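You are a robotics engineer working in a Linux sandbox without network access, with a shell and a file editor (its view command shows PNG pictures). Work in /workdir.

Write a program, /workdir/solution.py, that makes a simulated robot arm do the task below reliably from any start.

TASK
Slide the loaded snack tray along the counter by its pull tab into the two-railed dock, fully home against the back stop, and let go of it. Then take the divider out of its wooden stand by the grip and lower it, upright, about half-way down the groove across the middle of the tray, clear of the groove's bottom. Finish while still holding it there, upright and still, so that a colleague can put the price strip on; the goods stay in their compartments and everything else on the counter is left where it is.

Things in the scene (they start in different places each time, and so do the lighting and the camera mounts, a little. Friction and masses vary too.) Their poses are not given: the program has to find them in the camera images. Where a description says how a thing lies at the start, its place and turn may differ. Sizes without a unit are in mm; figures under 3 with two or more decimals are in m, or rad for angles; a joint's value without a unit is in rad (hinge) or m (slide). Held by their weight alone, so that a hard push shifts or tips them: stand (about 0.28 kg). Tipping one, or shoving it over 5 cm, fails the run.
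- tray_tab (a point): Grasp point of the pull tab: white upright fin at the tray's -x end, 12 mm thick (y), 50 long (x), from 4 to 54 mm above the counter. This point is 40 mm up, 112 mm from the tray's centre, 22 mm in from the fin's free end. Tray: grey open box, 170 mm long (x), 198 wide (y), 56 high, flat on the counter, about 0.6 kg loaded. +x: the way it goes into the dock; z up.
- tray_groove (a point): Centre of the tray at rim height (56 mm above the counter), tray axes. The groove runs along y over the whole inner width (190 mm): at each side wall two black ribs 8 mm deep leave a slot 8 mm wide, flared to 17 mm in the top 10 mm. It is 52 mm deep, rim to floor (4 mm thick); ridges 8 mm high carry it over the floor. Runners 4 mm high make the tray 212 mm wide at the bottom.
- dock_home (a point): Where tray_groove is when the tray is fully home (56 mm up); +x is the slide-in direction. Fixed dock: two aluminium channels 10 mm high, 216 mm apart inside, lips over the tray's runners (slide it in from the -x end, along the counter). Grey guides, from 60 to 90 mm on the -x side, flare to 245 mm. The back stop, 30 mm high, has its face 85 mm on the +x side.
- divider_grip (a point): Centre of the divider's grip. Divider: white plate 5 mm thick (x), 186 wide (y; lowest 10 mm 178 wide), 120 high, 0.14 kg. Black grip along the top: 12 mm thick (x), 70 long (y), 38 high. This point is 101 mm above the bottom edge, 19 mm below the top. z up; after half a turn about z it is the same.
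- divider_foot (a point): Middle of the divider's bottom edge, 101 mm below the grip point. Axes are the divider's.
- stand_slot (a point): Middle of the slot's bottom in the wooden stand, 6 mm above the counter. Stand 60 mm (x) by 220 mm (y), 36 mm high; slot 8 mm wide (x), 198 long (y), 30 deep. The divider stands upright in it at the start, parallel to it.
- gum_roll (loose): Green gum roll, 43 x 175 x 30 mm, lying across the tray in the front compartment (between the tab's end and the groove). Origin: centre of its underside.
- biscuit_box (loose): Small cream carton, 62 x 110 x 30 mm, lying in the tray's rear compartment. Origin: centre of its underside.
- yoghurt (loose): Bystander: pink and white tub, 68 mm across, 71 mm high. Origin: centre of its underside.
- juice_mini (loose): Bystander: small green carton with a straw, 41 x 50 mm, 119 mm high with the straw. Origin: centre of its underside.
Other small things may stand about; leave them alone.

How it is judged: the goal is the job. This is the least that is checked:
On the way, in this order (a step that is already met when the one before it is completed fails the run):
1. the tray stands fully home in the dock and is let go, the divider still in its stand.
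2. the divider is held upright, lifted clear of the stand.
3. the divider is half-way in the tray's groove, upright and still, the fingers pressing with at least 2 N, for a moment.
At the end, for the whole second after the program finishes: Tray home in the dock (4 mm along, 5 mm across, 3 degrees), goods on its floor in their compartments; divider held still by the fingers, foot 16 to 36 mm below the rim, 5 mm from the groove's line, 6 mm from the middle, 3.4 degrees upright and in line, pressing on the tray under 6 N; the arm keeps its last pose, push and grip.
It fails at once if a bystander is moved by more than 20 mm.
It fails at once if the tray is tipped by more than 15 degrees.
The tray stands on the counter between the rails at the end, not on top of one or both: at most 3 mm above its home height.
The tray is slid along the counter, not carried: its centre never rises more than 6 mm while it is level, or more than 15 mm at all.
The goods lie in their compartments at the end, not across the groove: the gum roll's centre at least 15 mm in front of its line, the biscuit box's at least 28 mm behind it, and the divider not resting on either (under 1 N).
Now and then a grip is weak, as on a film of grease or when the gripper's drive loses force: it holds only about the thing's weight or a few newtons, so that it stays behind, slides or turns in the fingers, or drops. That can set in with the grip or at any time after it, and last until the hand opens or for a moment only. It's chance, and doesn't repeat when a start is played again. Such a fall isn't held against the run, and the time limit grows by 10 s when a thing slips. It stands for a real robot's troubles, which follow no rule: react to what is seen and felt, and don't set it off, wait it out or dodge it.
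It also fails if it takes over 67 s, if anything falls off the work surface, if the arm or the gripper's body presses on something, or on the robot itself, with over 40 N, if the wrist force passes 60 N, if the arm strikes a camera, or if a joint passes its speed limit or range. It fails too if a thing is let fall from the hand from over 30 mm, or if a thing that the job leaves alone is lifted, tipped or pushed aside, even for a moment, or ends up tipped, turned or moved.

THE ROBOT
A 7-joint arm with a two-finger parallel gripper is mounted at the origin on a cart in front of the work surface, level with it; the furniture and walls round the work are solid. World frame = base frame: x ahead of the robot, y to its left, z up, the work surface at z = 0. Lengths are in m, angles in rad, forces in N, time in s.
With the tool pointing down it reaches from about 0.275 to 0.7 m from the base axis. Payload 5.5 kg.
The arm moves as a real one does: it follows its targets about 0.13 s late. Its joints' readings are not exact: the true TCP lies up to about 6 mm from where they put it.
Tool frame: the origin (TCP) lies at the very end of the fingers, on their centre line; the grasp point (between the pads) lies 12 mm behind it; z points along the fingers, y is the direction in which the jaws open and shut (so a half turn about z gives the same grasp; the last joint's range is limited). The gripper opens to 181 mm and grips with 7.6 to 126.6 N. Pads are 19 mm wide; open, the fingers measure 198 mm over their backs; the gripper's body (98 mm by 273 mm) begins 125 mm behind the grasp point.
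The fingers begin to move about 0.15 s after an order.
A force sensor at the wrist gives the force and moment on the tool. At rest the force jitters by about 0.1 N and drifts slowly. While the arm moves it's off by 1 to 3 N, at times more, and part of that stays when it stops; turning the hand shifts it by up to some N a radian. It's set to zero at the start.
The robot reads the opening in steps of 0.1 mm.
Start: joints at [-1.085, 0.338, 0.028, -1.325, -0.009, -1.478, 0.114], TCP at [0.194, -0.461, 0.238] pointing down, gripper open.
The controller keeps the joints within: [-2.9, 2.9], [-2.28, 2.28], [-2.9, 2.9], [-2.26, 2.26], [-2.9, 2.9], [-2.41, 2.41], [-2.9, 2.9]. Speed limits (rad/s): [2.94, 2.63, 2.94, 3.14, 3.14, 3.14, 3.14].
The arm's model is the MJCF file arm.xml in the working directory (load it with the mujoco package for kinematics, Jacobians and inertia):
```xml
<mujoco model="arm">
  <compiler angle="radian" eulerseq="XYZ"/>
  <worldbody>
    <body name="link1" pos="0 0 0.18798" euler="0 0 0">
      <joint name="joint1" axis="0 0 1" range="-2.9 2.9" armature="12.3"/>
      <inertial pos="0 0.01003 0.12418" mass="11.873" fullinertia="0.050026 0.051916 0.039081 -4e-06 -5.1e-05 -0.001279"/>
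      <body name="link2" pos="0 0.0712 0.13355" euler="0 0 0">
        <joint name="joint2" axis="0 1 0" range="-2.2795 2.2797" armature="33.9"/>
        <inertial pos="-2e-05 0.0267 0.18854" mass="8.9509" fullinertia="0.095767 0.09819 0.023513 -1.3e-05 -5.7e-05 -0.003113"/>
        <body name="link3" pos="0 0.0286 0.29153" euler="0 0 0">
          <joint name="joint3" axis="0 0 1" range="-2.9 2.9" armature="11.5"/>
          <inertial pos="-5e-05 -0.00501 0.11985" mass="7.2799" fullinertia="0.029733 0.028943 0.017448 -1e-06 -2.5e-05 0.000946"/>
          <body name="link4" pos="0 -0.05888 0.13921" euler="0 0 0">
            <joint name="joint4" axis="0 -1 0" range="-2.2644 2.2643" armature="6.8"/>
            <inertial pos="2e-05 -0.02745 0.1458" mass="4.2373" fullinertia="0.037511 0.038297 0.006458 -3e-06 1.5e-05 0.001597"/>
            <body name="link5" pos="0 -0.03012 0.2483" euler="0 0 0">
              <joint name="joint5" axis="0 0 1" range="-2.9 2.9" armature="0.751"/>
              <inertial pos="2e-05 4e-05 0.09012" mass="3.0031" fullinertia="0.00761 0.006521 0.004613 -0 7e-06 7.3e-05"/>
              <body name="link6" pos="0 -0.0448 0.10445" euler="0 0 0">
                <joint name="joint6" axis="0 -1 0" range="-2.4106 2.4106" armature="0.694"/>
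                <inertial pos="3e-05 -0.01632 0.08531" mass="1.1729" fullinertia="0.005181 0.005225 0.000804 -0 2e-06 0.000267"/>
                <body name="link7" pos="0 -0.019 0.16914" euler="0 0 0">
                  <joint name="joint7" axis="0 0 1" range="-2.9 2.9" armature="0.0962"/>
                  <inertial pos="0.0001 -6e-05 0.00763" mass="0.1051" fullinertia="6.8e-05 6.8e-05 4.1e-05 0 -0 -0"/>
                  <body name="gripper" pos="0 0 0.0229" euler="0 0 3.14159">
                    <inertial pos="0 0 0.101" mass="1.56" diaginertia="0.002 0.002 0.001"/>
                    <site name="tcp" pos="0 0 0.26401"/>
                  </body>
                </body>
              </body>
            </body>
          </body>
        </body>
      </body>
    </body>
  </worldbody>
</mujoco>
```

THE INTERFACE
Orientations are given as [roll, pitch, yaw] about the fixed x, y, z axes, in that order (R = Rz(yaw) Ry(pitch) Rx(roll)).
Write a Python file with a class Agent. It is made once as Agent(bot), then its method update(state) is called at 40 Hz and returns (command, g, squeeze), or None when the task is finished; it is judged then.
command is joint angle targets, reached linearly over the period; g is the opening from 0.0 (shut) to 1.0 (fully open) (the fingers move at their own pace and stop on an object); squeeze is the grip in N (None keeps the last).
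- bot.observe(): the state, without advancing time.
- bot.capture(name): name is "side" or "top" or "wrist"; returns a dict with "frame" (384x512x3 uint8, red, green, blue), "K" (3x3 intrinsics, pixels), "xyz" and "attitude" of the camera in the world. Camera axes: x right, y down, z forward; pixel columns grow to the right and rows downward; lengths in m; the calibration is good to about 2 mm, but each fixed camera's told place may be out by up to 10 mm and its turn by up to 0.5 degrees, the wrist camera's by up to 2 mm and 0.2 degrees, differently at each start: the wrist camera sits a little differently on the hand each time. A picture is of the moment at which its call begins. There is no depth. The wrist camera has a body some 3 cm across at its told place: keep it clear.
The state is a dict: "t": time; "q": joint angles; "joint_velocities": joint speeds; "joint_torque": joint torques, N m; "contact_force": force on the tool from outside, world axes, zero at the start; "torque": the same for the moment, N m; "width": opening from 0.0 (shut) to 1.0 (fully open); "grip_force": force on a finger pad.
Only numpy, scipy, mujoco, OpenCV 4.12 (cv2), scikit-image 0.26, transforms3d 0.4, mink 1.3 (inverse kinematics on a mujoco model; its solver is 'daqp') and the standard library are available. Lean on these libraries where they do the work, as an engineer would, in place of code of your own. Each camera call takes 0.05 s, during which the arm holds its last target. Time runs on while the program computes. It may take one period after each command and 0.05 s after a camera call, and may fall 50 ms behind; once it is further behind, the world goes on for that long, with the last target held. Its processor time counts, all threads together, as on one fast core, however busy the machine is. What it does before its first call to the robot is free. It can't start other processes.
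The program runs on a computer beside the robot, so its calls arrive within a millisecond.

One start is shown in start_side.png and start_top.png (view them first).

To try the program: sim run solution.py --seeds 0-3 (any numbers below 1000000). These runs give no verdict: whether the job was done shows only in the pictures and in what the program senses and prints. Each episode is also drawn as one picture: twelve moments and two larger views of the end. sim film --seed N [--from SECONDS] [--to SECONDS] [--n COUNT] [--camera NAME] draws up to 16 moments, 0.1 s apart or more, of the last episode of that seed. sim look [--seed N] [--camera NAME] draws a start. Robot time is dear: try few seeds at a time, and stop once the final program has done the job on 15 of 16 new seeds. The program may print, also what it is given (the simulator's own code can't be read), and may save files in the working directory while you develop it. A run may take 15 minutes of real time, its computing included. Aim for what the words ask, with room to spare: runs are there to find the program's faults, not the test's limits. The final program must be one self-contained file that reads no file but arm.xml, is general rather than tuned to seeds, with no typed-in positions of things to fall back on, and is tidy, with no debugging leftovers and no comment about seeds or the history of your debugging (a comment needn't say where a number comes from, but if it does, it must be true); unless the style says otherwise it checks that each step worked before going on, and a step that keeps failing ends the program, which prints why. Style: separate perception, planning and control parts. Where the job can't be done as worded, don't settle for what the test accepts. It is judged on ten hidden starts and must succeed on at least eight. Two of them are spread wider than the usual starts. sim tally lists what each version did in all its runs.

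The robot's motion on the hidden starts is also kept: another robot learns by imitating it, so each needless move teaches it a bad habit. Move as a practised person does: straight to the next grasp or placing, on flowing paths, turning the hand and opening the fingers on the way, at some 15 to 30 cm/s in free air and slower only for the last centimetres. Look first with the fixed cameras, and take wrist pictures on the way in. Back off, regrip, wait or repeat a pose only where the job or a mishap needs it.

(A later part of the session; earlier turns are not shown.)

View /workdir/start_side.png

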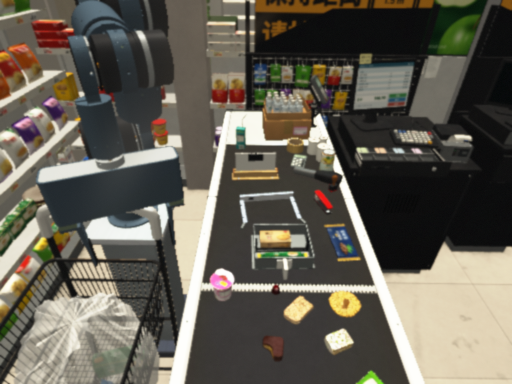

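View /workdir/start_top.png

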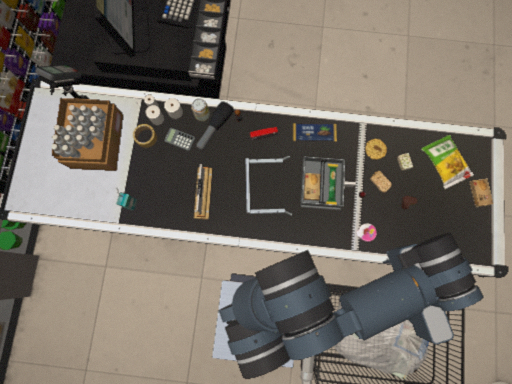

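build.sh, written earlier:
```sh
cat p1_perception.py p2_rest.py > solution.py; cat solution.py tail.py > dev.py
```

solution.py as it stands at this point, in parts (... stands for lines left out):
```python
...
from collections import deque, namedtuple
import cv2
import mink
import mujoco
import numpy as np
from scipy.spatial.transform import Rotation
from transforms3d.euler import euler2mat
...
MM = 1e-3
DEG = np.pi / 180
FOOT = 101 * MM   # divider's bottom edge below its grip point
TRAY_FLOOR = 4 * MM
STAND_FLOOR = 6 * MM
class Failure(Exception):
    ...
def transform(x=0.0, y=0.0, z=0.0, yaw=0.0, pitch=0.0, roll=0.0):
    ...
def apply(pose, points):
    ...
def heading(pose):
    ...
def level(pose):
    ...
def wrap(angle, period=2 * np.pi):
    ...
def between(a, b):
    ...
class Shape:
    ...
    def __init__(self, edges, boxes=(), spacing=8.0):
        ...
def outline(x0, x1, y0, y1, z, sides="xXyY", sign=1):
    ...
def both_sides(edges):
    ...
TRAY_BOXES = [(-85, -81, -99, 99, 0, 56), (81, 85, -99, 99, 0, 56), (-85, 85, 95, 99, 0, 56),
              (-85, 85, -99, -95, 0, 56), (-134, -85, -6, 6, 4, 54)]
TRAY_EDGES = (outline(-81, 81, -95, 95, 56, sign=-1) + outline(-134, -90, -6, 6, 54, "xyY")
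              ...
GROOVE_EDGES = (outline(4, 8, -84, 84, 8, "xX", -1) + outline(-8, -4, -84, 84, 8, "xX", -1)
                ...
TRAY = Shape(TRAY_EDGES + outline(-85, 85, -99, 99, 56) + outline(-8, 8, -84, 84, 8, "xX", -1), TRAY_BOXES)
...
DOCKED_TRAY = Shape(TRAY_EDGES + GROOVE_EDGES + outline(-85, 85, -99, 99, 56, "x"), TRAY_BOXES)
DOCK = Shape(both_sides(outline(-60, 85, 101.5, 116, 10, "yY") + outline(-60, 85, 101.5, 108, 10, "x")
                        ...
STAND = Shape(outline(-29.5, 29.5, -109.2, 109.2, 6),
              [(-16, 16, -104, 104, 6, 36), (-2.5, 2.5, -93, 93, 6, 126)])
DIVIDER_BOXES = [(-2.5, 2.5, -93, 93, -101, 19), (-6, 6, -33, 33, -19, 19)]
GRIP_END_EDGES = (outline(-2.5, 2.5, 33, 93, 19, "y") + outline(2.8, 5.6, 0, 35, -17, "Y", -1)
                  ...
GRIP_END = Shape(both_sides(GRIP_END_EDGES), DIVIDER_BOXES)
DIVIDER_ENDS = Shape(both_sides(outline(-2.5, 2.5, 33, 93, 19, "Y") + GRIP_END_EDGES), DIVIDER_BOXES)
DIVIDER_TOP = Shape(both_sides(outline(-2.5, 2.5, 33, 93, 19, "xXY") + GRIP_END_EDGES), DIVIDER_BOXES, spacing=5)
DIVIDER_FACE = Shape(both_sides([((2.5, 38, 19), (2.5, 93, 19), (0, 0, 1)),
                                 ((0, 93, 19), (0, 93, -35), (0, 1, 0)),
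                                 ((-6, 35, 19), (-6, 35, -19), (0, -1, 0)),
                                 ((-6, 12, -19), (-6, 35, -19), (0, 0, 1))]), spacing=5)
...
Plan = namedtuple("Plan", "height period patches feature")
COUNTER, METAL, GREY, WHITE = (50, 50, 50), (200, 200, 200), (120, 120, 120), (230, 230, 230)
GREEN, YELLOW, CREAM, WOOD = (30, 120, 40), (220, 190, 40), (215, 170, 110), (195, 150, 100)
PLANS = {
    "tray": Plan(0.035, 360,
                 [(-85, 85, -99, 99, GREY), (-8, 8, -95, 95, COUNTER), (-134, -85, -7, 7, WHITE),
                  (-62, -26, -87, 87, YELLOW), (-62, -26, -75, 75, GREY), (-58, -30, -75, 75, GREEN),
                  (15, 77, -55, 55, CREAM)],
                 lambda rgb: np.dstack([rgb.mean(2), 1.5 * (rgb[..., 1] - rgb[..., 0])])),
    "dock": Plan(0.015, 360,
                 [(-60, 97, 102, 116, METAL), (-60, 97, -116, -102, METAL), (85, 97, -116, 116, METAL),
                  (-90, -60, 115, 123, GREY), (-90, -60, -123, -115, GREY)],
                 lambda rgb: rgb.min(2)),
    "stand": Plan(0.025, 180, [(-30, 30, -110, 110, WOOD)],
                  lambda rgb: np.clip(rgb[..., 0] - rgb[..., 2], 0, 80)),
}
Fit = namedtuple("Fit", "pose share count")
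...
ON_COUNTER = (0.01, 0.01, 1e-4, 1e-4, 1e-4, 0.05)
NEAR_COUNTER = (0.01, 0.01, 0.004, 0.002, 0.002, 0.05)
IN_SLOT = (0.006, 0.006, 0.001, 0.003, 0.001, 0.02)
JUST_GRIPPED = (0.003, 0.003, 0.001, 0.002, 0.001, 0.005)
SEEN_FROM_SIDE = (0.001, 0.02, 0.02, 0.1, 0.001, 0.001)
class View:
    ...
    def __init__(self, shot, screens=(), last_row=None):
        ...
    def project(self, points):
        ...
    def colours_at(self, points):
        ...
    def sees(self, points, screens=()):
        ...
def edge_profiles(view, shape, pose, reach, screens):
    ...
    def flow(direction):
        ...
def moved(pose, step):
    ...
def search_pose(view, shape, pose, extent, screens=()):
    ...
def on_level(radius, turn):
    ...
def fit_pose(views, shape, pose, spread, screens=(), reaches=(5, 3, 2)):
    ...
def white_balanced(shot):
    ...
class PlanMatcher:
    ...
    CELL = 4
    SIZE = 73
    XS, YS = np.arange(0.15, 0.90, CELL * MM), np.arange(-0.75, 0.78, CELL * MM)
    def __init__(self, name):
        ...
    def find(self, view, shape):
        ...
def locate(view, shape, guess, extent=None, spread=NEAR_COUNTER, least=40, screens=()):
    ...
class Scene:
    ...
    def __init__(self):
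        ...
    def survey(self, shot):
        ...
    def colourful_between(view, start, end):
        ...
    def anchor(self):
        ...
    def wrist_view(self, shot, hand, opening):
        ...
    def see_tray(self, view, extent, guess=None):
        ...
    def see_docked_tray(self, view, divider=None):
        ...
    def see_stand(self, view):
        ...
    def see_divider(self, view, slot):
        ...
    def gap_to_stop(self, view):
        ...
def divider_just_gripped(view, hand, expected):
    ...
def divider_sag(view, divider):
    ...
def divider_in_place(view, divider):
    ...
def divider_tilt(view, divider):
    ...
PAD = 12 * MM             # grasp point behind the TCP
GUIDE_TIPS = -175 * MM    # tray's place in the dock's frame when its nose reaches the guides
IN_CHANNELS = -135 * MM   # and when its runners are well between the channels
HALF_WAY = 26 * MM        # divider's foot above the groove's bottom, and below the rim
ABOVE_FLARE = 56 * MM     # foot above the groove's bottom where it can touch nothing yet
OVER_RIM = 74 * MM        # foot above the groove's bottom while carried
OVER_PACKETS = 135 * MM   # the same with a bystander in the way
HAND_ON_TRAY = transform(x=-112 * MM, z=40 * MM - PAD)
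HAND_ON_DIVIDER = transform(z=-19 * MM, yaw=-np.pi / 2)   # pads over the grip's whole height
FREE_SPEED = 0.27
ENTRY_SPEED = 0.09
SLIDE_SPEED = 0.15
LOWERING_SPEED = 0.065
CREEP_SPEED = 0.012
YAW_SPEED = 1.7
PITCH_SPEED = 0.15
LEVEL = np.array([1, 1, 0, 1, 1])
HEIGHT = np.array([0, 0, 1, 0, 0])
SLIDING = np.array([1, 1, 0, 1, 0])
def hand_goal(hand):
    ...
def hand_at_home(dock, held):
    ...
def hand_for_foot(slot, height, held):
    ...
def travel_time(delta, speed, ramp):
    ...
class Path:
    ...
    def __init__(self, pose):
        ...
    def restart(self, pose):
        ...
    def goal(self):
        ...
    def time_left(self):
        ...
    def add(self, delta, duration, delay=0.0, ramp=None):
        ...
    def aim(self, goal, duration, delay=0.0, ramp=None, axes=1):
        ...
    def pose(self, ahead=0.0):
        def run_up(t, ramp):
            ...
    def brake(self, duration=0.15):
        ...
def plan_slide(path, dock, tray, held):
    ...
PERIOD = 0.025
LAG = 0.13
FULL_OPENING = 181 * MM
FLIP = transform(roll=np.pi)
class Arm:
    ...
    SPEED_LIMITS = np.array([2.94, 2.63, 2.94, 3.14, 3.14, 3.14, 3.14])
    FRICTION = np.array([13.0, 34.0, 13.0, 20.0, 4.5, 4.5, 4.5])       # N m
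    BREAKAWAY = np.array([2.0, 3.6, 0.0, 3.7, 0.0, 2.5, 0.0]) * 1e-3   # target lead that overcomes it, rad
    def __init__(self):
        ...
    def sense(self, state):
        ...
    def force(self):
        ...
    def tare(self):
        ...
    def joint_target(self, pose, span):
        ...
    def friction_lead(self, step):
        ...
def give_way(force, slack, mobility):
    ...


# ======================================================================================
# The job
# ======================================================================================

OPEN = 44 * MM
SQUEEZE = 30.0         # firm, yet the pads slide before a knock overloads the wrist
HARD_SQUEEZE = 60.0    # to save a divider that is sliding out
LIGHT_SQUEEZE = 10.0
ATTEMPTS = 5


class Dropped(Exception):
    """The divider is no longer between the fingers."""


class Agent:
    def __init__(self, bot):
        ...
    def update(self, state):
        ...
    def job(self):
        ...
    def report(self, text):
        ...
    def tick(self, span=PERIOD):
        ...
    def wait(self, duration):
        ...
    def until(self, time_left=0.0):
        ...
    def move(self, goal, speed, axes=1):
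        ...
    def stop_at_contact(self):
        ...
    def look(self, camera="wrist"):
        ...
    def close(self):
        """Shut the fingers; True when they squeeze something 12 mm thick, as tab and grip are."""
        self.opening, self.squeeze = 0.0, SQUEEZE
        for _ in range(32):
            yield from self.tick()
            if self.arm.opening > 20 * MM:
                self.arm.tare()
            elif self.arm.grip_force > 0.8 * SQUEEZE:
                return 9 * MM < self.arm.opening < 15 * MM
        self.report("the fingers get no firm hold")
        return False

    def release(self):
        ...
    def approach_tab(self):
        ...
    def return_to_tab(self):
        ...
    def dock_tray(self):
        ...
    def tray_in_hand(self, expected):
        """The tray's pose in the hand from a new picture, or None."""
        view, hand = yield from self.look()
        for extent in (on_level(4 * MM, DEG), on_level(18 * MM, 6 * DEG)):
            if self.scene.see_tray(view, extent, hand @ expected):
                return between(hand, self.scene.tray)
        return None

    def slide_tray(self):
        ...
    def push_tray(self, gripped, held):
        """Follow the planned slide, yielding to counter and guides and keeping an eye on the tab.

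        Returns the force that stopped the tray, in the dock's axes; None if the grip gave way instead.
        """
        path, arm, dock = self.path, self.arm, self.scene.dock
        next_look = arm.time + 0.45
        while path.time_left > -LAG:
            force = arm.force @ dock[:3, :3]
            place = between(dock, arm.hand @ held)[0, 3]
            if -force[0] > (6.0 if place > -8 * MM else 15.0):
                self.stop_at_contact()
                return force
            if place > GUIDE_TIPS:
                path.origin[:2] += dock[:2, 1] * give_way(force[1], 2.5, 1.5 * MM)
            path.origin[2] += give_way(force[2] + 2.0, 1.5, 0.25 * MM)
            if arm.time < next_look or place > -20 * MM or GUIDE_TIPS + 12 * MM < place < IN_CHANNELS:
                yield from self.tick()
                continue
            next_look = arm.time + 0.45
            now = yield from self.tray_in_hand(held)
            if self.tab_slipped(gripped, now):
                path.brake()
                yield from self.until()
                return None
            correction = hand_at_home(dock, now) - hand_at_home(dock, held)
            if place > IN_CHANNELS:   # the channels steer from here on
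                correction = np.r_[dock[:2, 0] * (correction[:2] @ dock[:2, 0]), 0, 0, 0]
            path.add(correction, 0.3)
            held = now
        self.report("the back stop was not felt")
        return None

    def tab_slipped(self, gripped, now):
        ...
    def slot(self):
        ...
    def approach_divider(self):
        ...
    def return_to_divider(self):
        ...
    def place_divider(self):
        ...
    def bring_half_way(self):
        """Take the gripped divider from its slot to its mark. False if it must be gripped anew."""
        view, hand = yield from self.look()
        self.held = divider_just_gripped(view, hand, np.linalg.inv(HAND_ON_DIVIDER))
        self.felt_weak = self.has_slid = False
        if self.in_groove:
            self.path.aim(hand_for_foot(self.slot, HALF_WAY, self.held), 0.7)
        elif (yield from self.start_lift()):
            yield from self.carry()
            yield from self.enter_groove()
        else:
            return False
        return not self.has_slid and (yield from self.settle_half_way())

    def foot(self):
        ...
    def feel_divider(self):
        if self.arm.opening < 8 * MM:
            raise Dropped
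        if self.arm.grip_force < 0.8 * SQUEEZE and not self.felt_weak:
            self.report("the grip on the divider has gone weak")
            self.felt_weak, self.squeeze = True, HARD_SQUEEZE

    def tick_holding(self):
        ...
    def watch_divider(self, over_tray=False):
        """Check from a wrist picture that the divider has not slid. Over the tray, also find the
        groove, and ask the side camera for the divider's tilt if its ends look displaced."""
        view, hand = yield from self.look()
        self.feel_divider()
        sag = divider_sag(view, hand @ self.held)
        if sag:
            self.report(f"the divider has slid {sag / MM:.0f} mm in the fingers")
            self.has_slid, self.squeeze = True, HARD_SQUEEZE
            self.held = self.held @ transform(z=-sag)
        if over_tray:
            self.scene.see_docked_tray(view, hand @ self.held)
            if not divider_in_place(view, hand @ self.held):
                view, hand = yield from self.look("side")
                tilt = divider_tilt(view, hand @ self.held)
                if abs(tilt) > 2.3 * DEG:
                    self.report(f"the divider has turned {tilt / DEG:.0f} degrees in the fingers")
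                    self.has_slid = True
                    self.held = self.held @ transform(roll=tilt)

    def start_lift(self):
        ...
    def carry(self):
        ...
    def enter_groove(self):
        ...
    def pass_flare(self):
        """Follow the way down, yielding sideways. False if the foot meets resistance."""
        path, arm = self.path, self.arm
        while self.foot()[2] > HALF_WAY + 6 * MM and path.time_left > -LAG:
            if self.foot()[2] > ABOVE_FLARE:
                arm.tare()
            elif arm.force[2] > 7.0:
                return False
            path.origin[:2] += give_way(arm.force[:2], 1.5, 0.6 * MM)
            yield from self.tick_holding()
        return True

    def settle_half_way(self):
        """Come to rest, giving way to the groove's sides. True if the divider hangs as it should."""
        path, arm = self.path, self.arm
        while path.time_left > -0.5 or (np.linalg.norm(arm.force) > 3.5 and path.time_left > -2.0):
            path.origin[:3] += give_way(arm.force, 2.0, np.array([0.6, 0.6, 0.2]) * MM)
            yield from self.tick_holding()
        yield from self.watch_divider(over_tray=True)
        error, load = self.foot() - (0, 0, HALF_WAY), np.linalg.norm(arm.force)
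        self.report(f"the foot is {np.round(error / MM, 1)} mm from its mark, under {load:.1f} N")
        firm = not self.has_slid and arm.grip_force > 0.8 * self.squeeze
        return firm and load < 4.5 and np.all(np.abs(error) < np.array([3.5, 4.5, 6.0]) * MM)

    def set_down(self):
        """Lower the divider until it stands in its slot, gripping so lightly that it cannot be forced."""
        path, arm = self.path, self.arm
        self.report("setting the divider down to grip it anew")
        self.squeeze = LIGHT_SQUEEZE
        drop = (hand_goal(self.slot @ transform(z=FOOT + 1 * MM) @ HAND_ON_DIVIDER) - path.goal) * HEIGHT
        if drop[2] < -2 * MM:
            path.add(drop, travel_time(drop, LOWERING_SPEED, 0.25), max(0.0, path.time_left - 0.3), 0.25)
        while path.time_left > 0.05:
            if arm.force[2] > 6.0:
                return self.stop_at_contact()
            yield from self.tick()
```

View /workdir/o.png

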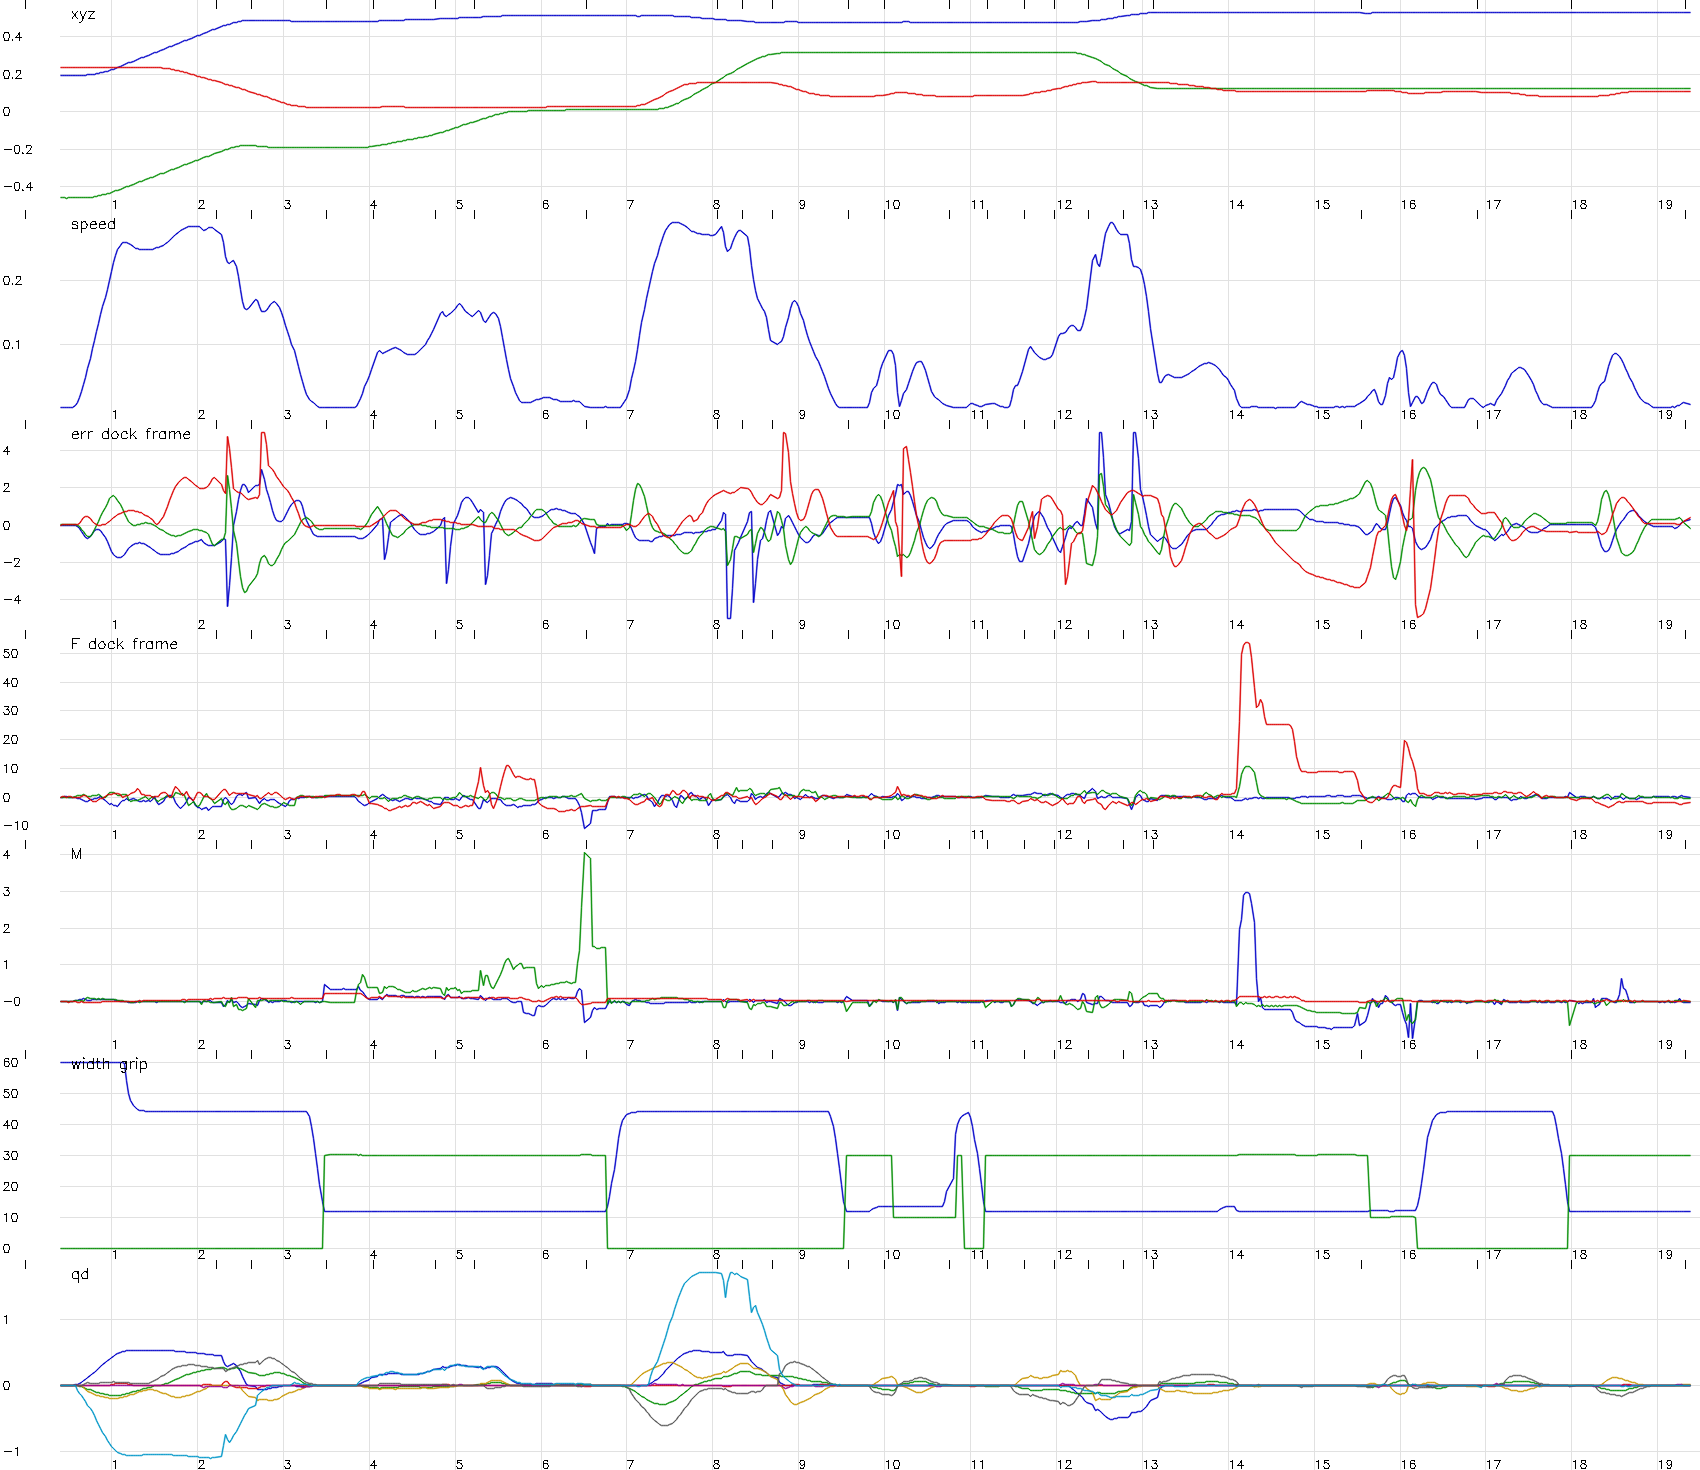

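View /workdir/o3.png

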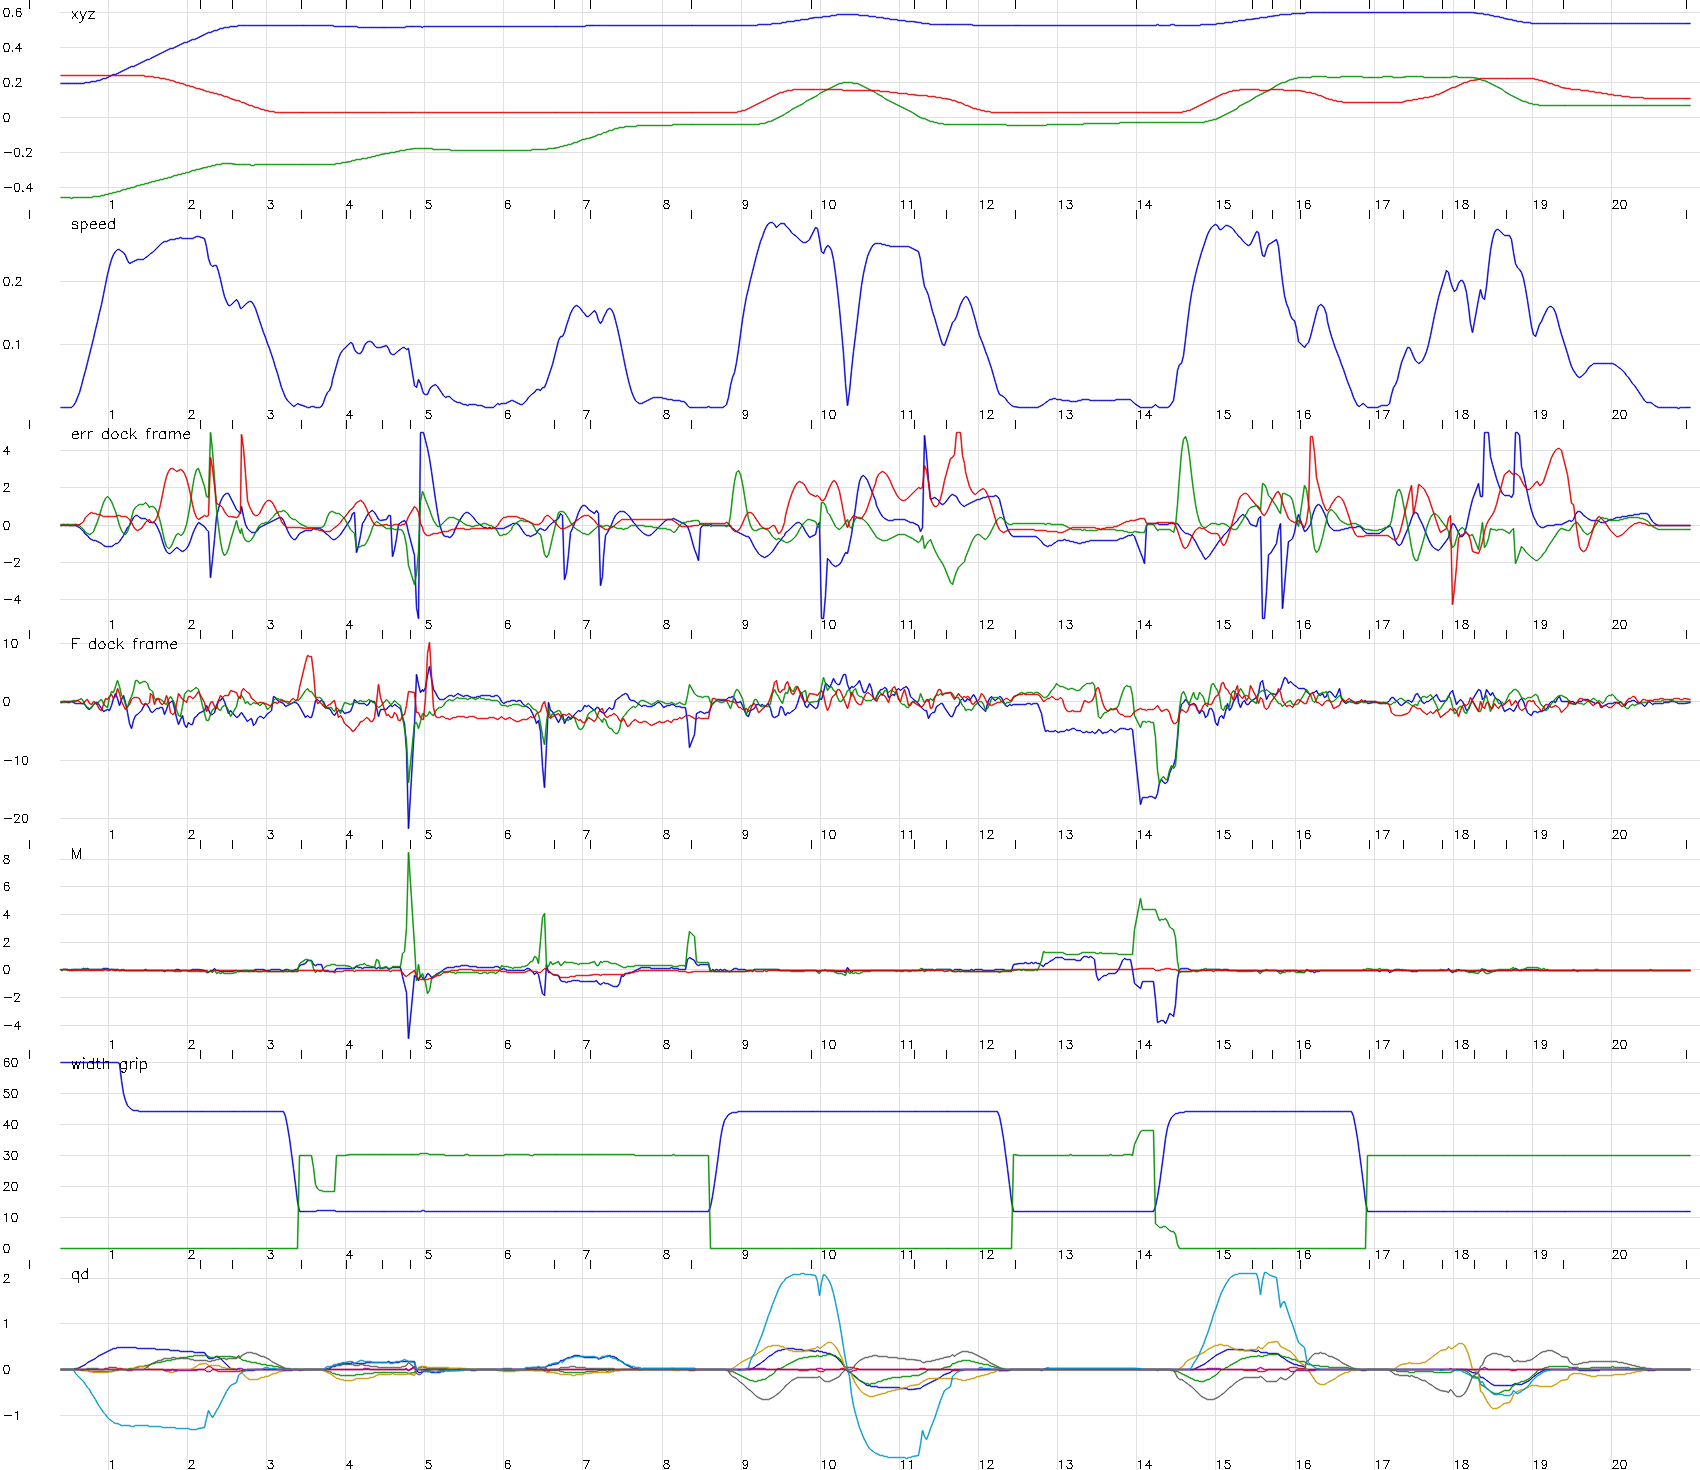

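```bash
cd /workdir; python - <<'E'
s=open('p2_rest.py').read()
def rep(a,b):
    global s
    assert s.count(a)==1,(s.count(a),a)
    s=s.replace(a,b)
rep("SQUEEZE = 30.0 ","SQUEEZE = 24.0 ")
rep("# to save a divider that is sliding out","# to save a divider that is sliding out in free air")
rep('''            self.felt_weak, self.squeeze = True, HARD_SQUEEZE
''','''            self.felt_weak = True
        doubtful = self.felt_weak or self.has_slid
        self.squeeze = HARD_SQUEEZE if doubtful and self.foot()[2] > ABOVE_FLARE else SQUEEZE
''')
rep('''        view, hand = yield from self.look()
        self.feel_divider()
        sag =''','''        view, hand = yield from self.look()
        sag =''')
rep('''            self.has_slid, self.squeeze = True, HARD_SQUEEZE
            self.held = self.held @ transform(z=-sag)
''','''            self.has_slid = True
            self.held = self.held @ transform(z=-sag)
        self.feel_divider()
''')
rep("elif arm.force[2] > 7.0:","elif arm.force[2] > TOUCH:")
rep("if arm.force[2] > 6.0:","if arm.force[2] > TOUCH:")
rep("ATTEMPTS = 5\n","TOUCH = 5.5            # force that counts as contact, above the sensor's error when moving slowly\nATTEMPTS = 5\n")
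rep('''            path.origin[:3] += give_way(arm.force, 2.0,''','''            if arm.force[2] > TOUCH and self.foot()[2] > HALF_WAY - 3 * MM:
                self.stop_at_contact()
                return False
            path.origin[:3] += give_way(arm.force, 2.0,''')
rep("0.8 * self.squeeze","0.8 * SQUEEZE")
rep("(6.0 if place > -8 * MM else 15.0)","(TOUCH if place > -8 * MM else 15.0)")
open('p2_rest.py','w').write(s)
E
sh build.sh; cat solution.py | sed -n '300,900p'; awk 'length>120' solution.py
```

```text
        ground = view.colours_at(np.dstack([x, y, np.full_like(x, self.plan.height)])).astype(np.float32)
        ground = self.plan.feature(cv2.GaussianBlur(ground, (0, 0), 1.0))
        matches = []
        for angle, template in self.templates.items():
            _, score, _, (column, row) = cv2.minMaxLoc(cv2.matchTemplate(ground, template, cv2.TM_CCOEFF_NORMED))
            matches.append((score, self.XS[column + self.SIZE // 2], self.YS[row + self.SIZE // 2], angle))
        fits = []
        for _, x, y, angle in sorted(matches, reverse=True)[:3]:
            pose = search_pose(view, shape, transform(x, y, yaw=angle * DEG), on_level(16 * MM, 4 * DEG))
            fits.append(fit_pose([view], shape, pose, ON_COUNTER, reaches=(2, 2, 2)))
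        best = max(fits, key=lambda fit: fit.share)
        if best.share < 0.45:
            raise Failure(f"the {self.name} is not to be seen in the top picture")
        return best.pose


def locate(view, shape, guess, extent=None, spread=NEAR_COUNTER, least=40, screens=()):
    """The thing's pose near the guess, or None when too little of it is recognised."""
    if extent:
        guess = search_pose(view, shape, guess, extent, screens)
    fit = fit_pose([view], shape, guess, spread, screens)
    return fit.pose if fit.share > 0.5 and fit.count >= least else None


class Scene:
    """Where the things are, in the frame that the arm's joint readings define."""

    def __init__(self):
        self.matchers = {name: PlanMatcher(name) for name in PLANS}
        self.tray = self.dock = self.stand = self.divider = self.first_sight = None
        self.way_is_clear = True
        self.camera_offset = 0.0   # wrist camera's mounting error along the jaws

    def survey(self, shot):
        """Find everything in the top picture."""
        view = View(white_balanced(shot))
        self.tray = self.first_sight = self.matchers["tray"].find(view, TRAY)
        self.dock = self.matchers["dock"].find(view, DOCK)
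        self.stand = self.matchers["stand"].find(view, STAND)
        if abs(heading(between(self.dock, self.stand))) > 90 * DEG:
            self.stand = self.stand @ transform(yaw=np.pi)
        self.way_is_clear = not self.colourful_between(view, self.stand @ transform(x=-50 * MM),
                                                       self.dock @ transform(x=100 * MM))

    @staticmethod
    def colourful_between(view, start, end):
        """Whether some packet stands in the lane that the divider sweeps between two poses."""
        across = np.outer(np.linspace(-0.1, 0.1, 41), (0, 1, 0)) + (0, 0, 0.03)
        lane = np.linspace(apply(start, across), apply(end, across), 60)
        area = 0.2 * np.linalg.norm(end[:2, 3] - start[:2, 3])
        return np.mean(np.ptp(view.colours_at(lane), axis=2) > 50) * area > 5e-4

    def anchor(self):
        """Cancel the top camera's error, once the wrist camera has seen the still unmoved tray."""
        if self.first_sight is not None:
            self.dock = self.tray @ between(self.first_sight, self.dock)
            self.stand = self.tray @ between(self.first_sight, self.stand)
            self.first_sight = None

    def wrist_view(self, shot, hand, opening):
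        inner = opening / 2 - 1 * MM
        finger = np.array([[(-0.012, 0.012), (inner, inner + 0.014), (-0.001, 0.06)],
                           [(-0.016, 0.016), (inner, inner + 0.024), (0.06, 0.14)]])
        other = finger.copy()
        other[:, 1] = -finger[:, 1, ::-1]
        view = View(shot, [(hand, np.vstack([finger, other]))], last_row=264)
        view.pose[:3, 3] += hand[:3, 1] * self.camera_offset
        return view

    def see_tray(self, view, extent, guess=None):
        tray = locate(view, TRAY, self.tray if guess is None else guess, extent)
        if tray is not None:
            self.tray = level(tray)
        return tray is not None

    def see_docked_tray(self, view, divider=None):
        screens = [] if divider is None else [(divider, DIVIDER_TOP.boxes)]
        tray = locate(view, DOCKED_TRAY, self.tray, on_level(8 * MM, DEG), screens=screens)
        if tray is not None:
            self.tray = level(tray)
        return tray is not None

    def see_stand(self, view):
        stand = locate(view, STAND, self.stand, on_level(16 * MM, 3 * DEG), least=25)
        if stand is not None:
            self.stand = level(stand)
        return stand is not None

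    def see_divider(self, view, slot):
        """Find the divider standing in a slot; its lean is left out, since the fingers right it."""
        upright = slot @ transform(z=FOOT)
        divider = locate(view, DIVIDER_TOP, upright, (12 * MM, 6 * MM, 0, 0, 0, DEG), IN_SLOT, least=18)
        if divider is not None:
            x, y, _ = between(upright, divider)[:3, 3]
            self.divider = upright @ transform(np.clip(x, -1.5 * MM, 1.5 * MM), y)
        return divider is not None

    def gap_to_stop(self, view):
        """How far the tray stands from the back stop, if the picture shows both."""
        if not self.see_docked_tray(view):
            return None
        dock = locate(view, DOCK, self.dock, on_level(6 * MM, DEG), least=20, screens=[(self.tray, TRAY.boxes)])
        return None if dock is None else -between(dock, self.tray)[0, 3]


def divider_just_gripped(view, hand, expected):
    """The divider's pose in the hand."""
    divider = locate(view, DIVIDER_TOP, hand @ expected, None, JUST_GRIPPED, least=18)
    return expected if divider is None else between(hand, divider)


def divider_sag(view, divider):
    """How far the divider has slid down from the given pose; 0 unless the picture clearly says so.

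    Only the grip's end is used: the white plate's own end is easily taken for a rail behind it.
    """
    reach = 14
    contrast, jacobian = edge_profiles(view, GRIP_END, divider, reach, ())
    sags = np.arange(-8, 37) * MM
    votes = np.zeros(len(sags))
    for profile, rate in zip(np.sqrt(np.maximum(contrast, 0)), jacobian[:, 2]):
        votes += np.interp(reach - sags * rate, np.arange(len(profile)), profile) / len(contrast)
    sag = sags[votes.argmax()]
    return sag if abs(sag) > 3.5 * MM and votes.max() > max(4.0, 1.4 * np.interp(0, sags, votes)) else 0.0


def divider_in_place(view, divider):
    """Whether the wrist picture shows the ends of plate and grip where the given pose has them."""
    return fit_pose([view], DIVIDER_ENDS, divider, np.full(6, 1e-5), reaches=(2,)).count > 5


def divider_tilt(view, divider):
    """The divider's tilt in its own plane, beyond that of the given pose, from the side camera."""
    guess = search_pose(view, DIVIDER_FACE, divider, (0, 24 * MM, 24 * MM, 12 * DEG, 0, 0))
    fit = fit_pose([view], DIVIDER_FACE, guess, SEEN_FROM_SIDE, reaches=(2, 2, 2))
    return np.arcsin(between(divider, fit.pose)[2, 1]) if fit.share > 0.75 else 0.0


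# ======================================================================================
# Planning
# ======================================================================================
# The hand's frame sits at the TCP with z up along the hand, x towards the wrist camera and
# y along the jaws. A hand pose is planned as (x, y, z, yaw, pitch).

PAD = 12 * MM             # grasp point behind the TCP
GUIDE_TIPS = -175 * MM    # tray's place in the dock's frame when its nose reaches the guides
IN_CHANNELS = -135 * MM   # and when its runners are well between the channels
HALF_WAY = 26 * MM        # divider's foot above the groove's bottom, and below the rim
ABOVE_FLARE = 56 * MM     # foot above the groove's bottom where it can touch nothing yet
OVER_RIM = 74 * MM        # foot above the groove's bottom while carried
OVER_PACKETS = 135 * MM   # the same with a bystander in the way

HAND_ON_TRAY = transform(x=-112 * MM, z=40 * MM - PAD)
HAND_ON_DIVIDER = transform(z=-19 * MM, yaw=-np.pi / 2)   # pads over the grip's whole height

FREE_SPEED = 0.27
ENTRY_SPEED = 0.09
SLIDE_SPEED = 0.15
LOWERING_SPEED = 0.065
CREEP_SPEED = 0.012
YAW_SPEED = 1.7
PITCH_SPEED = 0.15

LEVEL = np.array([1, 1, 0, 1, 1])
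HEIGHT = np.array([0, 0, 1, 0, 0])
SLIDING = np.array([1, 1, 0, 1, 0])


def hand_goal(hand):
    """Planning coordinates of a hand pose; the yaw is the one the last joint can reach."""
    x, y, z = hand[:3, 3]
    azimuth = np.arctan2(y, x)
    return np.array([x, y, z, azimuth + wrap(heading(hand) - azimuth), -np.arcsin(hand[2, 0])])


def hand_at_home(dock, held):
    """Place and yaw of the hand when the held tray is home."""
    return hand_goal(dock @ np.linalg.inv(held)) * SLIDING


def hand_for_foot(slot, height, held):
    """Hand goal that puts the held divider upright, its foot at a height above a slot's bottom."""
    goal = hand_goal(slot @ transform(z=height + FOOT) @ np.linalg.inv(held))
    foot = apply(transform(*goal) @ held, np.array([0, 0, -FOOT]))
    goal[:3] += apply(slot, np.array([0, 0, height])) - foot
    return goal


def travel_time(delta, speed, ramp):
    """Duration of a stroke that cruises at `speed` between two ramps."""
    return ramp + max(ramp, np.linalg.norm(delta[:3]) / speed,
                      abs(delta[3]) / YAW_SPEED, abs(delta[4]) / PITCH_SPEED)


class Path:
    """The hand's path as a sum of smooth strokes. Overlapping strokes round the corners,
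    and a stroke added on the way corrects the aim without a stop."""

    def __init__(self, pose):
        self.restart(pose)

    def restart(self, pose):
        self.origin, self.strokes, self.clock = np.array(pose, float), [], 0.0

    @property
    def goal(self):
        return self.origin + sum(stroke[0] for stroke in self.strokes)

    @property
    def time_left(self):
        return max((start + duration for _, start, duration, _ in self.strokes), default=0.0) - self.clock

    def add(self, delta, duration, delay=0.0, ramp=None):
        self.strokes.append((np.array(delta, float), self.clock + delay, duration, ramp or duration / 2))

    def aim(self, goal, duration, delay=0.0, ramp=None, axes=1):
        self.add((goal - self.goal) * axes, duration, delay, ramp)

    def pose(self, ahead=0.0):
        def run_up(t, ramp):
            t = max(t, 0.0)
            return t - ramp / 2 if t > ramp else t / 2 - ramp / (2 * np.pi) * np.sin(np.pi * t / ramp)

        pose = self.origin.copy()
        for delta, start, duration, ramp in self.strokes:
            t, span = self.clock + ahead - start, duration - ramp
            pose += delta * (run_up(t, ramp) - run_up(t - span, ramp)) / span
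        return pose

    def brake(self, duration=0.15):
        """Drop what is planned and come to rest."""
        pose, velocity = self.pose(), (self.pose(0.01) - self.pose()) / 0.01
        self.restart(pose - velocity * duration / 2)
        self.add(velocity * duration, 2 * duration, -duration)


def plan_slide(path, dock, tray, held):
    """Strokes that line the held tray up, ease it between the channels, push it in and creep to the stop."""
    along = np.r_[dock[:2, 0], 0, 0, 0]
    delta = hand_at_home(dock, held) - path.goal * SLIDING
    distance, start, delay, ramp = delta @ along, between(dock, tray)[0, 3], 0.0, 0.4
    entry = max(0.0, IN_CHANNELS - start)
    if entry:
        shift = delta - distance * along
        lining_up = ramp + max(ramp, np.linalg.norm(shift[:2]) / 0.06, abs(shift[3]) / 0.4)
        path.add(shift, lining_up, ramp=ramp)
        delay = max(0.0, lining_up - ramp - max(0.0, GUIDE_TIPS - start) / ENTRY_SPEED)
    for length, speed in ((entry, ENTRY_SPEED), (distance - entry - 7 * MM, SLIDE_SPEED)):
        if length > 0:
            duration = travel_time(length * along, speed, ramp)
            path.add(length * along, duration, delay, ramp)
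            delay += duration - ramp
    path.add(18 * MM * along, 0.2 + 18 * MM / CREEP_SPEED, delay + (0.2 if delay else 0.0), 0.2)


# ======================================================================================
# Control
# ======================================================================================

PERIOD = 0.025
LAG = 0.13
FULL_OPENING = 181 * MM
FLIP = transform(roll=np.pi)


class Arm:
    """Turns hand poses into joint targets, and readings into the hand's pose and load."""

    SPEED_LIMITS = np.array([2.94, 2.63, 2.94, 3.14, 3.14, 3.14, 3.14])
    FRICTION = np.array([13.0, 34.0, 13.0, 20.0, 4.5, 4.5, 4.5])       # N m
    BREAKAWAY = np.array([2.0, 3.6, 0.0, 3.7, 0.0, 2.5, 0.0]) * 1e-3   # target lead that overcomes it, rad

    def __init__(self):
        self.model = mujoco.MjModel.from_xml_path("arm.xml")
        self.model.jnt_range[3, 1] = -0.3   # keeps the elbow bent at long reach
        self.measured = mink.Configuration(self.model)
        self.planned = mink.Configuration(self.model)
        self.reach = mink.FrameTask("tcp", "site", position_cost=1.0, orientation_cost=0.3, lm_damping=1.0)
        self.posture = mink.PostureTask(self.model, cost=np.array([0, 0, 0.02, 0, 0, 0, 0]))
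        speeds = {f"joint{i + 1}": 0.8 * limit for i, limit in enumerate(self.SPEED_LIMITS)}
        self.limits = [mink.ConfigurationLimit(self.model, min_distance_from_limits=0.02),
                       mink.VelocityLimit(self.model, speeds)]
        self.history = deque(maxlen=16)
        self.direction, self.kick, self.trim = np.zeros((3, 7))
        self.forces, self.force_zero = deque(maxlen=6), np.zeros(3)

    def sense(self, state):
        self.time, self.q = state["t"], np.array(state["q"])
        self.opening, self.grip_force = state["width"] * FULL_OPENING, state["grip_force"]
        self.forces.append(state["contact_force"])
        self.measured.update(self.q)
        gravity = np.zeros(7)
        mujoco.mj_comVel(self.model, self.measured.data)
        mujoco.mj_rne(self.model, self.measured.data, 0, gravity)
        self.effort = np.clip((state["joint_torque"] - gravity) / self.FRICTION, -1, 1)
        self.hand = self.measured.get_transform_frame_to_world("tcp", "site").as_matrix() @ FLIP
        if not self.history:
            self.planned.update(self.q)
            self.posture.set_target(self.q)
            self.history.append((self.time, self.q))

    @property
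    def force(self):
        return np.mean(list(self.forces)[-2:], axis=0) - self.force_zero

    def tare(self):
        self.force_zero = np.mean(self.forces, axis=0)

    def joint_target(self, pose, span):
        """Joint target for a hand pose that lies `span` further along the path than the last."""
        before = self.planned.q
        self.reach.set_target(mink.SE3.from_matrix(transform(*pose) @ FLIP))
        velocity = mink.solve_ik(self.planned, [self.reach, self.posture], span, "daqp", 1e-6, limits=self.limits)
        self.planned.integrate_inplace(velocity, span)
        target = self.planned.q
        self.history.append((self.time + PERIOD, target))
        return target + self.friction_lead(target - before)

    def friction_lead(self, step):
        """Joints stick when they turn round: push them through, and trim what error is left."""
        self.direction += 0.3 * (np.abs(step) < 2e-5) * (self.effort - self.direction)
        direction = np.clip(self.direction + step / 4e-4, -1, 1)
        fade = 0.94 if np.abs(step).max() > 5e-5 else 0.75
        self.kick = fade * self.kick + self.BREAKAWAY * (direction - self.direction)
        self.direction = direction
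        times, targets = zip(*self.history)
        due = [np.interp(self.time - LAG, times, joint) for joint in np.transpose(targets)]
        self.trim += 0.2 * (np.clip(due - self.q, -0.006, 0.006) - self.trim)
        return self.kick + self.trim


def give_way(force, slack, mobility):
    """Step that yields to the part of a force beyond `slack`; mobility is in m/s per N."""
    return np.clip((force - np.clip(force, -slack, slack)) * mobility, -0.02, 0.02) * PERIOD


# ======================================================================================
# The job
# ======================================================================================

OPEN = 44 * MM
SQUEEZE = 24.0         # firm, yet the pads slide before a knock overloads the wrist
HARD_SQUEEZE = 60.0    # to save a divider that is sliding out in free air
LIGHT_SQUEEZE = 10.0
TOUCH = 5.5            # force that counts as contact, above the sensor's error when moving slowly
ATTEMPTS = 5


class Dropped(Exception):
    """The divider is no longer between the fingers."""


class Agent:
    def __init__(self, bot):
        self.bot, self.scene, self.arm = bot, Scene(), Arm()
        self.arm.sense(bot.observe())
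        self.path = Path(hand_goal(self.arm.hand))
        self.opening, self.squeeze = FULL_OPENING, SQUEEZE
        self.held = None          # divider's pose in the hand
        self.felt_weak = False    # its grip has lost force at some time
        self.has_slid = False     # it has moved in the fingers
        self.in_groove = False    # it has left the stand for the tray
        self.steps = self.job()

    def update(self, state):
        self.arm.sense(state)
        try:
            return next(self.steps, None)
        except Failure as reason:
            self.report(f"giving up: {reason}")
            return None

    def job(self):
        self.scene.survey(self.bot.capture("top"))
        self.arm.sense(self.bot.observe())
        for _ in range(ATTEMPTS):
            yield from self.approach_tab()
            yield from self.dock_tray()
            if (yield from self.approach_divider()):
                return (yield from self.place_divider())
        raise Failure("the tray does not stay home")

    def report(self, text):
        print(f"{self.arm.time:5.1f} s: {text}")

    # ---- basic actions ----

    def tick(self, span=PERIOD):
        self.path.clock += span
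        yield self.arm.joint_target(self.path.pose(), span), self.opening / FULL_OPENING, self.squeeze

    def wait(self, duration):
        for _ in range(round(duration / PERIOD)):
            yield from self.tick()

    def until(self, time_left=0.0):
        """Follow the path until that much of it is left; a negative time lets the arm catch up."""
        yield from self.wait(self.path.time_left - time_left)

    def move(self, goal, speed, axes=1):
        """Go to the goal, unless the hand is as good as there."""
        delta = (goal - self.path.goal) * axes
        if np.linalg.norm(delta[:3]) > 1.5 * MM or np.abs(delta[3:]).max() > 0.7 * DEG:
            self.path.add(delta, travel_time(delta, speed, 0.3), ramp=0.3)
        yield from self.until(-0.05)

    def stop_at_contact(self):
        """Take the targets back to where the hand is, so that it presses no harder."""
        self.path.restart(hand_goal(self.arm.hand))

    def look(self, camera="wrist"):
        """Take a picture on the move. The target stands still meanwhile, so it takes a
        double step before and after, which keeps the arm's speed even."""
        yield from self.tick(2 * PERIOD)
        hand, opening, shot = self.arm.hand, self.arm.opening, self.bot.capture(camera)
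        self.arm.sense(self.bot.observe())
        yield from self.tick(2 * PERIOD)
        return self.scene.wrist_view(shot, hand, opening) if camera == "wrist" else View(shot), hand

    def close(self):
        """Shut the fingers; True when they squeeze something 12 mm thick, as tab and grip are."""
        self.opening, self.squeeze = 0.0, SQUEEZE
        for _ in range(32):
            yield from self.tick()
            if self.arm.opening > 20 * MM:
                self.arm.tare()
            elif self.arm.grip_force > 0.8 * SQUEEZE:
                return 9 * MM < self.arm.opening < 15 * MM
        self.report("the fingers get no firm hold")
        return False

    def release(self):
        self.opening = OPEN
        for _ in range(60):
            yield from self.tick()
            if self.arm.opening > 16 * MM:
                return
        raise Failure("the fingers do not open")

    # ---- the tray ----

    def approach_tab(self):
        """Swing over to the tab and down round it, correcting the aim from two pictures."""
        path, scene = self.path, self.scene
        self.opening = OPEN
        goal = hand_goal(scene.tray @ HAND_ON_TRAY)
        swing = travel_time((goal - path.goal) * LEVEL, FREE_SPEED - 0.02, 0.6)
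        lead = min(swing, 1.4)
        path.aim(goal, swing, ramp=0.6, axes=LEVEL)
        path.aim(goal + 0.08 * HEIGHT, lead + 0.1, swing - lead, 0.5)
        path.aim(goal, 1.0, swing - 0.4)
        seen = False
        for time_left in (1.05, 0.65):
            yield from self.until(time_left)
            view, _ = yield from self.look()
            if scene.see_tray(view, on_level(8 * MM, 2 * DEG) if seen else on_level(26 * MM, 3 * DEG)):
                seen = True
                path.aim(hand_goal(scene.tray @ HAND_ON_TRAY), 0.45)
        if seen:
            yield from self.until(0.12)
        else:
            path.brake()
            yield from self.return_to_tab()
        scene.anchor()

    def return_to_tab(self):
        """With open fingers near the tab, look again and move to its grasp point."""
        for attempt in range(1, ATTEMPTS):
            view, _ = yield from self.look()
            if self.scene.see_tray(view, on_level(attempt * 8 * MM, attempt * 3 * DEG)):
                return (yield from self.move(hand_goal(self.scene.tray @ HAND_ON_TRAY), 0.1))
        raise Failure("the wrist camera does not find the tray")

    def dock_tray(self):
        for _ in range(ATTEMPTS):
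            home = (yield from self.close()) and (yield from self.slide_tray())
            yield from self.release()
            if home:
                return self.report("the tray is home and let go")
            yield from self.return_to_tab()
        raise Failure("the tray will not go home")

    def tray_in_hand(self, expected):
        """The tray's pose in the hand from a new picture, or None."""
        view, hand = yield from self.look()
        for extent in (on_level(4 * MM, DEG), on_level(18 * MM, 6 * DEG)):
            if self.scene.see_tray(view, extent, hand @ expected):
                return between(hand, self.scene.tray)
        return None

    def slide_tray(self):
        """Bring the gripped tray against the back stop. False if it has to be gripped anew."""
        scene, arm = self.scene, self.arm
        gripped = held = yield from self.tray_in_hand(between(arm.hand, scene.tray))
        if gripped is None:
            return False
        for _ in range(ATTEMPTS):
            plan_slide(self.path, scene.dock, scene.tray, held)
            resistance = yield from self.push_tray(gripped, held)
            if resistance is None:
                return False
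            held = yield from self.tray_in_hand(held)
            if held is not None and between(scene.dock, scene.tray)[0, 3] > -6 * MM:
                # The fingers centre the tab exactly, which shows where the camera really sits.
                scene.camera_offset -= apply(gripped, HAND_ON_TRAY[:3, 3])[1]
                return True
            if self.tab_slipped(gripped, held):
                return False
            self.report("the tray has caught on the dock; easing it off")
            side_step = np.clip(resistance[1] * 0.4, -2.5, 2.5) * MM
            scene.dock = scene.dock @ transform(y=side_step)
            back = scene.dock[:2, :2] @ (-5 * MM, side_step)
            yield from self.move(self.path.goal + np.r_[back, 0, 0, 0], 0.05)
            scene.tray = arm.hand @ held
        return False

    def push_tray(self, gripped, held):
        """Follow the planned slide, yielding to counter and guides and keeping an eye on the tab.

        Returns the force that stopped the tray, in the dock's axes; None if the grip gave way instead.
        """
        path, arm, dock = self.path, self.arm, self.scene.dock
        next_look = arm.time + 0.45
        while path.time_left > -LAG:
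            force = arm.force @ dock[:3, :3]
            place = between(dock, arm.hand @ held)[0, 3]
            if -force[0] > (TOUCH if place > -8 * MM else 15.0):
                self.stop_at_contact()
                return force
            if place > GUIDE_TIPS:
                path.origin[:2] += dock[:2, 1] * give_way(force[1], 2.5, 1.5 * MM)
            path.origin[2] += give_way(force[2] + 2.0, 1.5, 0.25 * MM)
            if arm.time < next_look or place > -20 * MM or GUIDE_TIPS + 12 * MM < place < IN_CHANNELS:
                yield from self.tick()
                continue
            next_look = arm.time + 0.45
            now = yield from self.tray_in_hand(held)
            if self.tab_slipped(gripped, now):
                path.brake()
                yield from self.until()
                return None
            correction = hand_at_home(dock, now) - hand_at_home(dock, held)
            if place > IN_CHANNELS:   # the channels steer from here on
                correction = np.r_[dock[:2, 0] * (correction[:2] @ dock[:2, 0]), 0, 0, 0]
            path.add(correction, 0.3)
            held = now
        self.report("the back stop was not felt")
        return None

    def tab_slipped(self, gripped, now):
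        if now is not None:
            shift = apply(now, HAND_ON_TRAY[:3, 3]) - apply(gripped, HAND_ON_TRAY[:3, 3])
            if np.linalg.norm(shift) < 7 * MM and abs(heading(between(gripped, now))) < 2.5 * DEG:
                return False
        self.report("the tab has slipped in the fingers")
        return True

    # ---- the divider ----

    @property
    def slot(self):
        """Middle of the bottom of the slot that the divider stands in or is bound for."""
        if self.in_groove:
            return self.scene.tray @ transform(z=TRAY_FLOOR)
        return self.scene.stand @ transform(z=STAND_FLOOR)

    def approach_divider(self):
        """Arc over the tray and down round the grip. False if the tray is seen not to be home."""
        path, scene = self.path, self.scene
        goal = hand_goal(self.slot @ transform(z=FOOT) @ HAND_ON_DIVIDER)
        swing = travel_time((goal - path.goal) * LEVEL, FREE_SPEED, 0.6)
        path.aim(goal + 0.07 * HEIGHT, 1.0, axes=HEIGHT)
        path.aim(goal, swing, 0.25, 0.6, LEVEL)
        path.aim(goal, 0.95, 0.25 + swing - 0.4)

        while between(scene.dock, self.arm.hand)[0, 3] < 30 * MM and path.time_left > 1.15:
            yield from self.tick()
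        view, _ = yield from self.look()
        gap = scene.gap_to_stop(view)
        if gap is not None and gap > 4.5 * MM:
            self.report(f"the tray stands {gap / MM:.0f} mm from the back stop")
            path.brake(0.4)
            return False

        yield from self.until(1.0)
        view, _ = yield from self.look()
        if scene.see_stand(view):
            path.aim(hand_goal(self.slot @ transform(z=FOOT) @ HAND_ON_DIVIDER), 0.4)
        yield from self.until(0.65)
        view, _ = yield from self.look()
        if scene.see_stand(view) and scene.see_divider(view, self.slot):
            path.aim(hand_goal(scene.divider @ HAND_ON_DIVIDER), 0.4)
            yield from self.until(0.12)
        else:
            path.brake()
            yield from self.return_to_divider()
        return True

    def return_to_divider(self):
        """With open fingers near the divider in its slot, look again and move to its grip."""
        for _ in range(ATTEMPTS):
```

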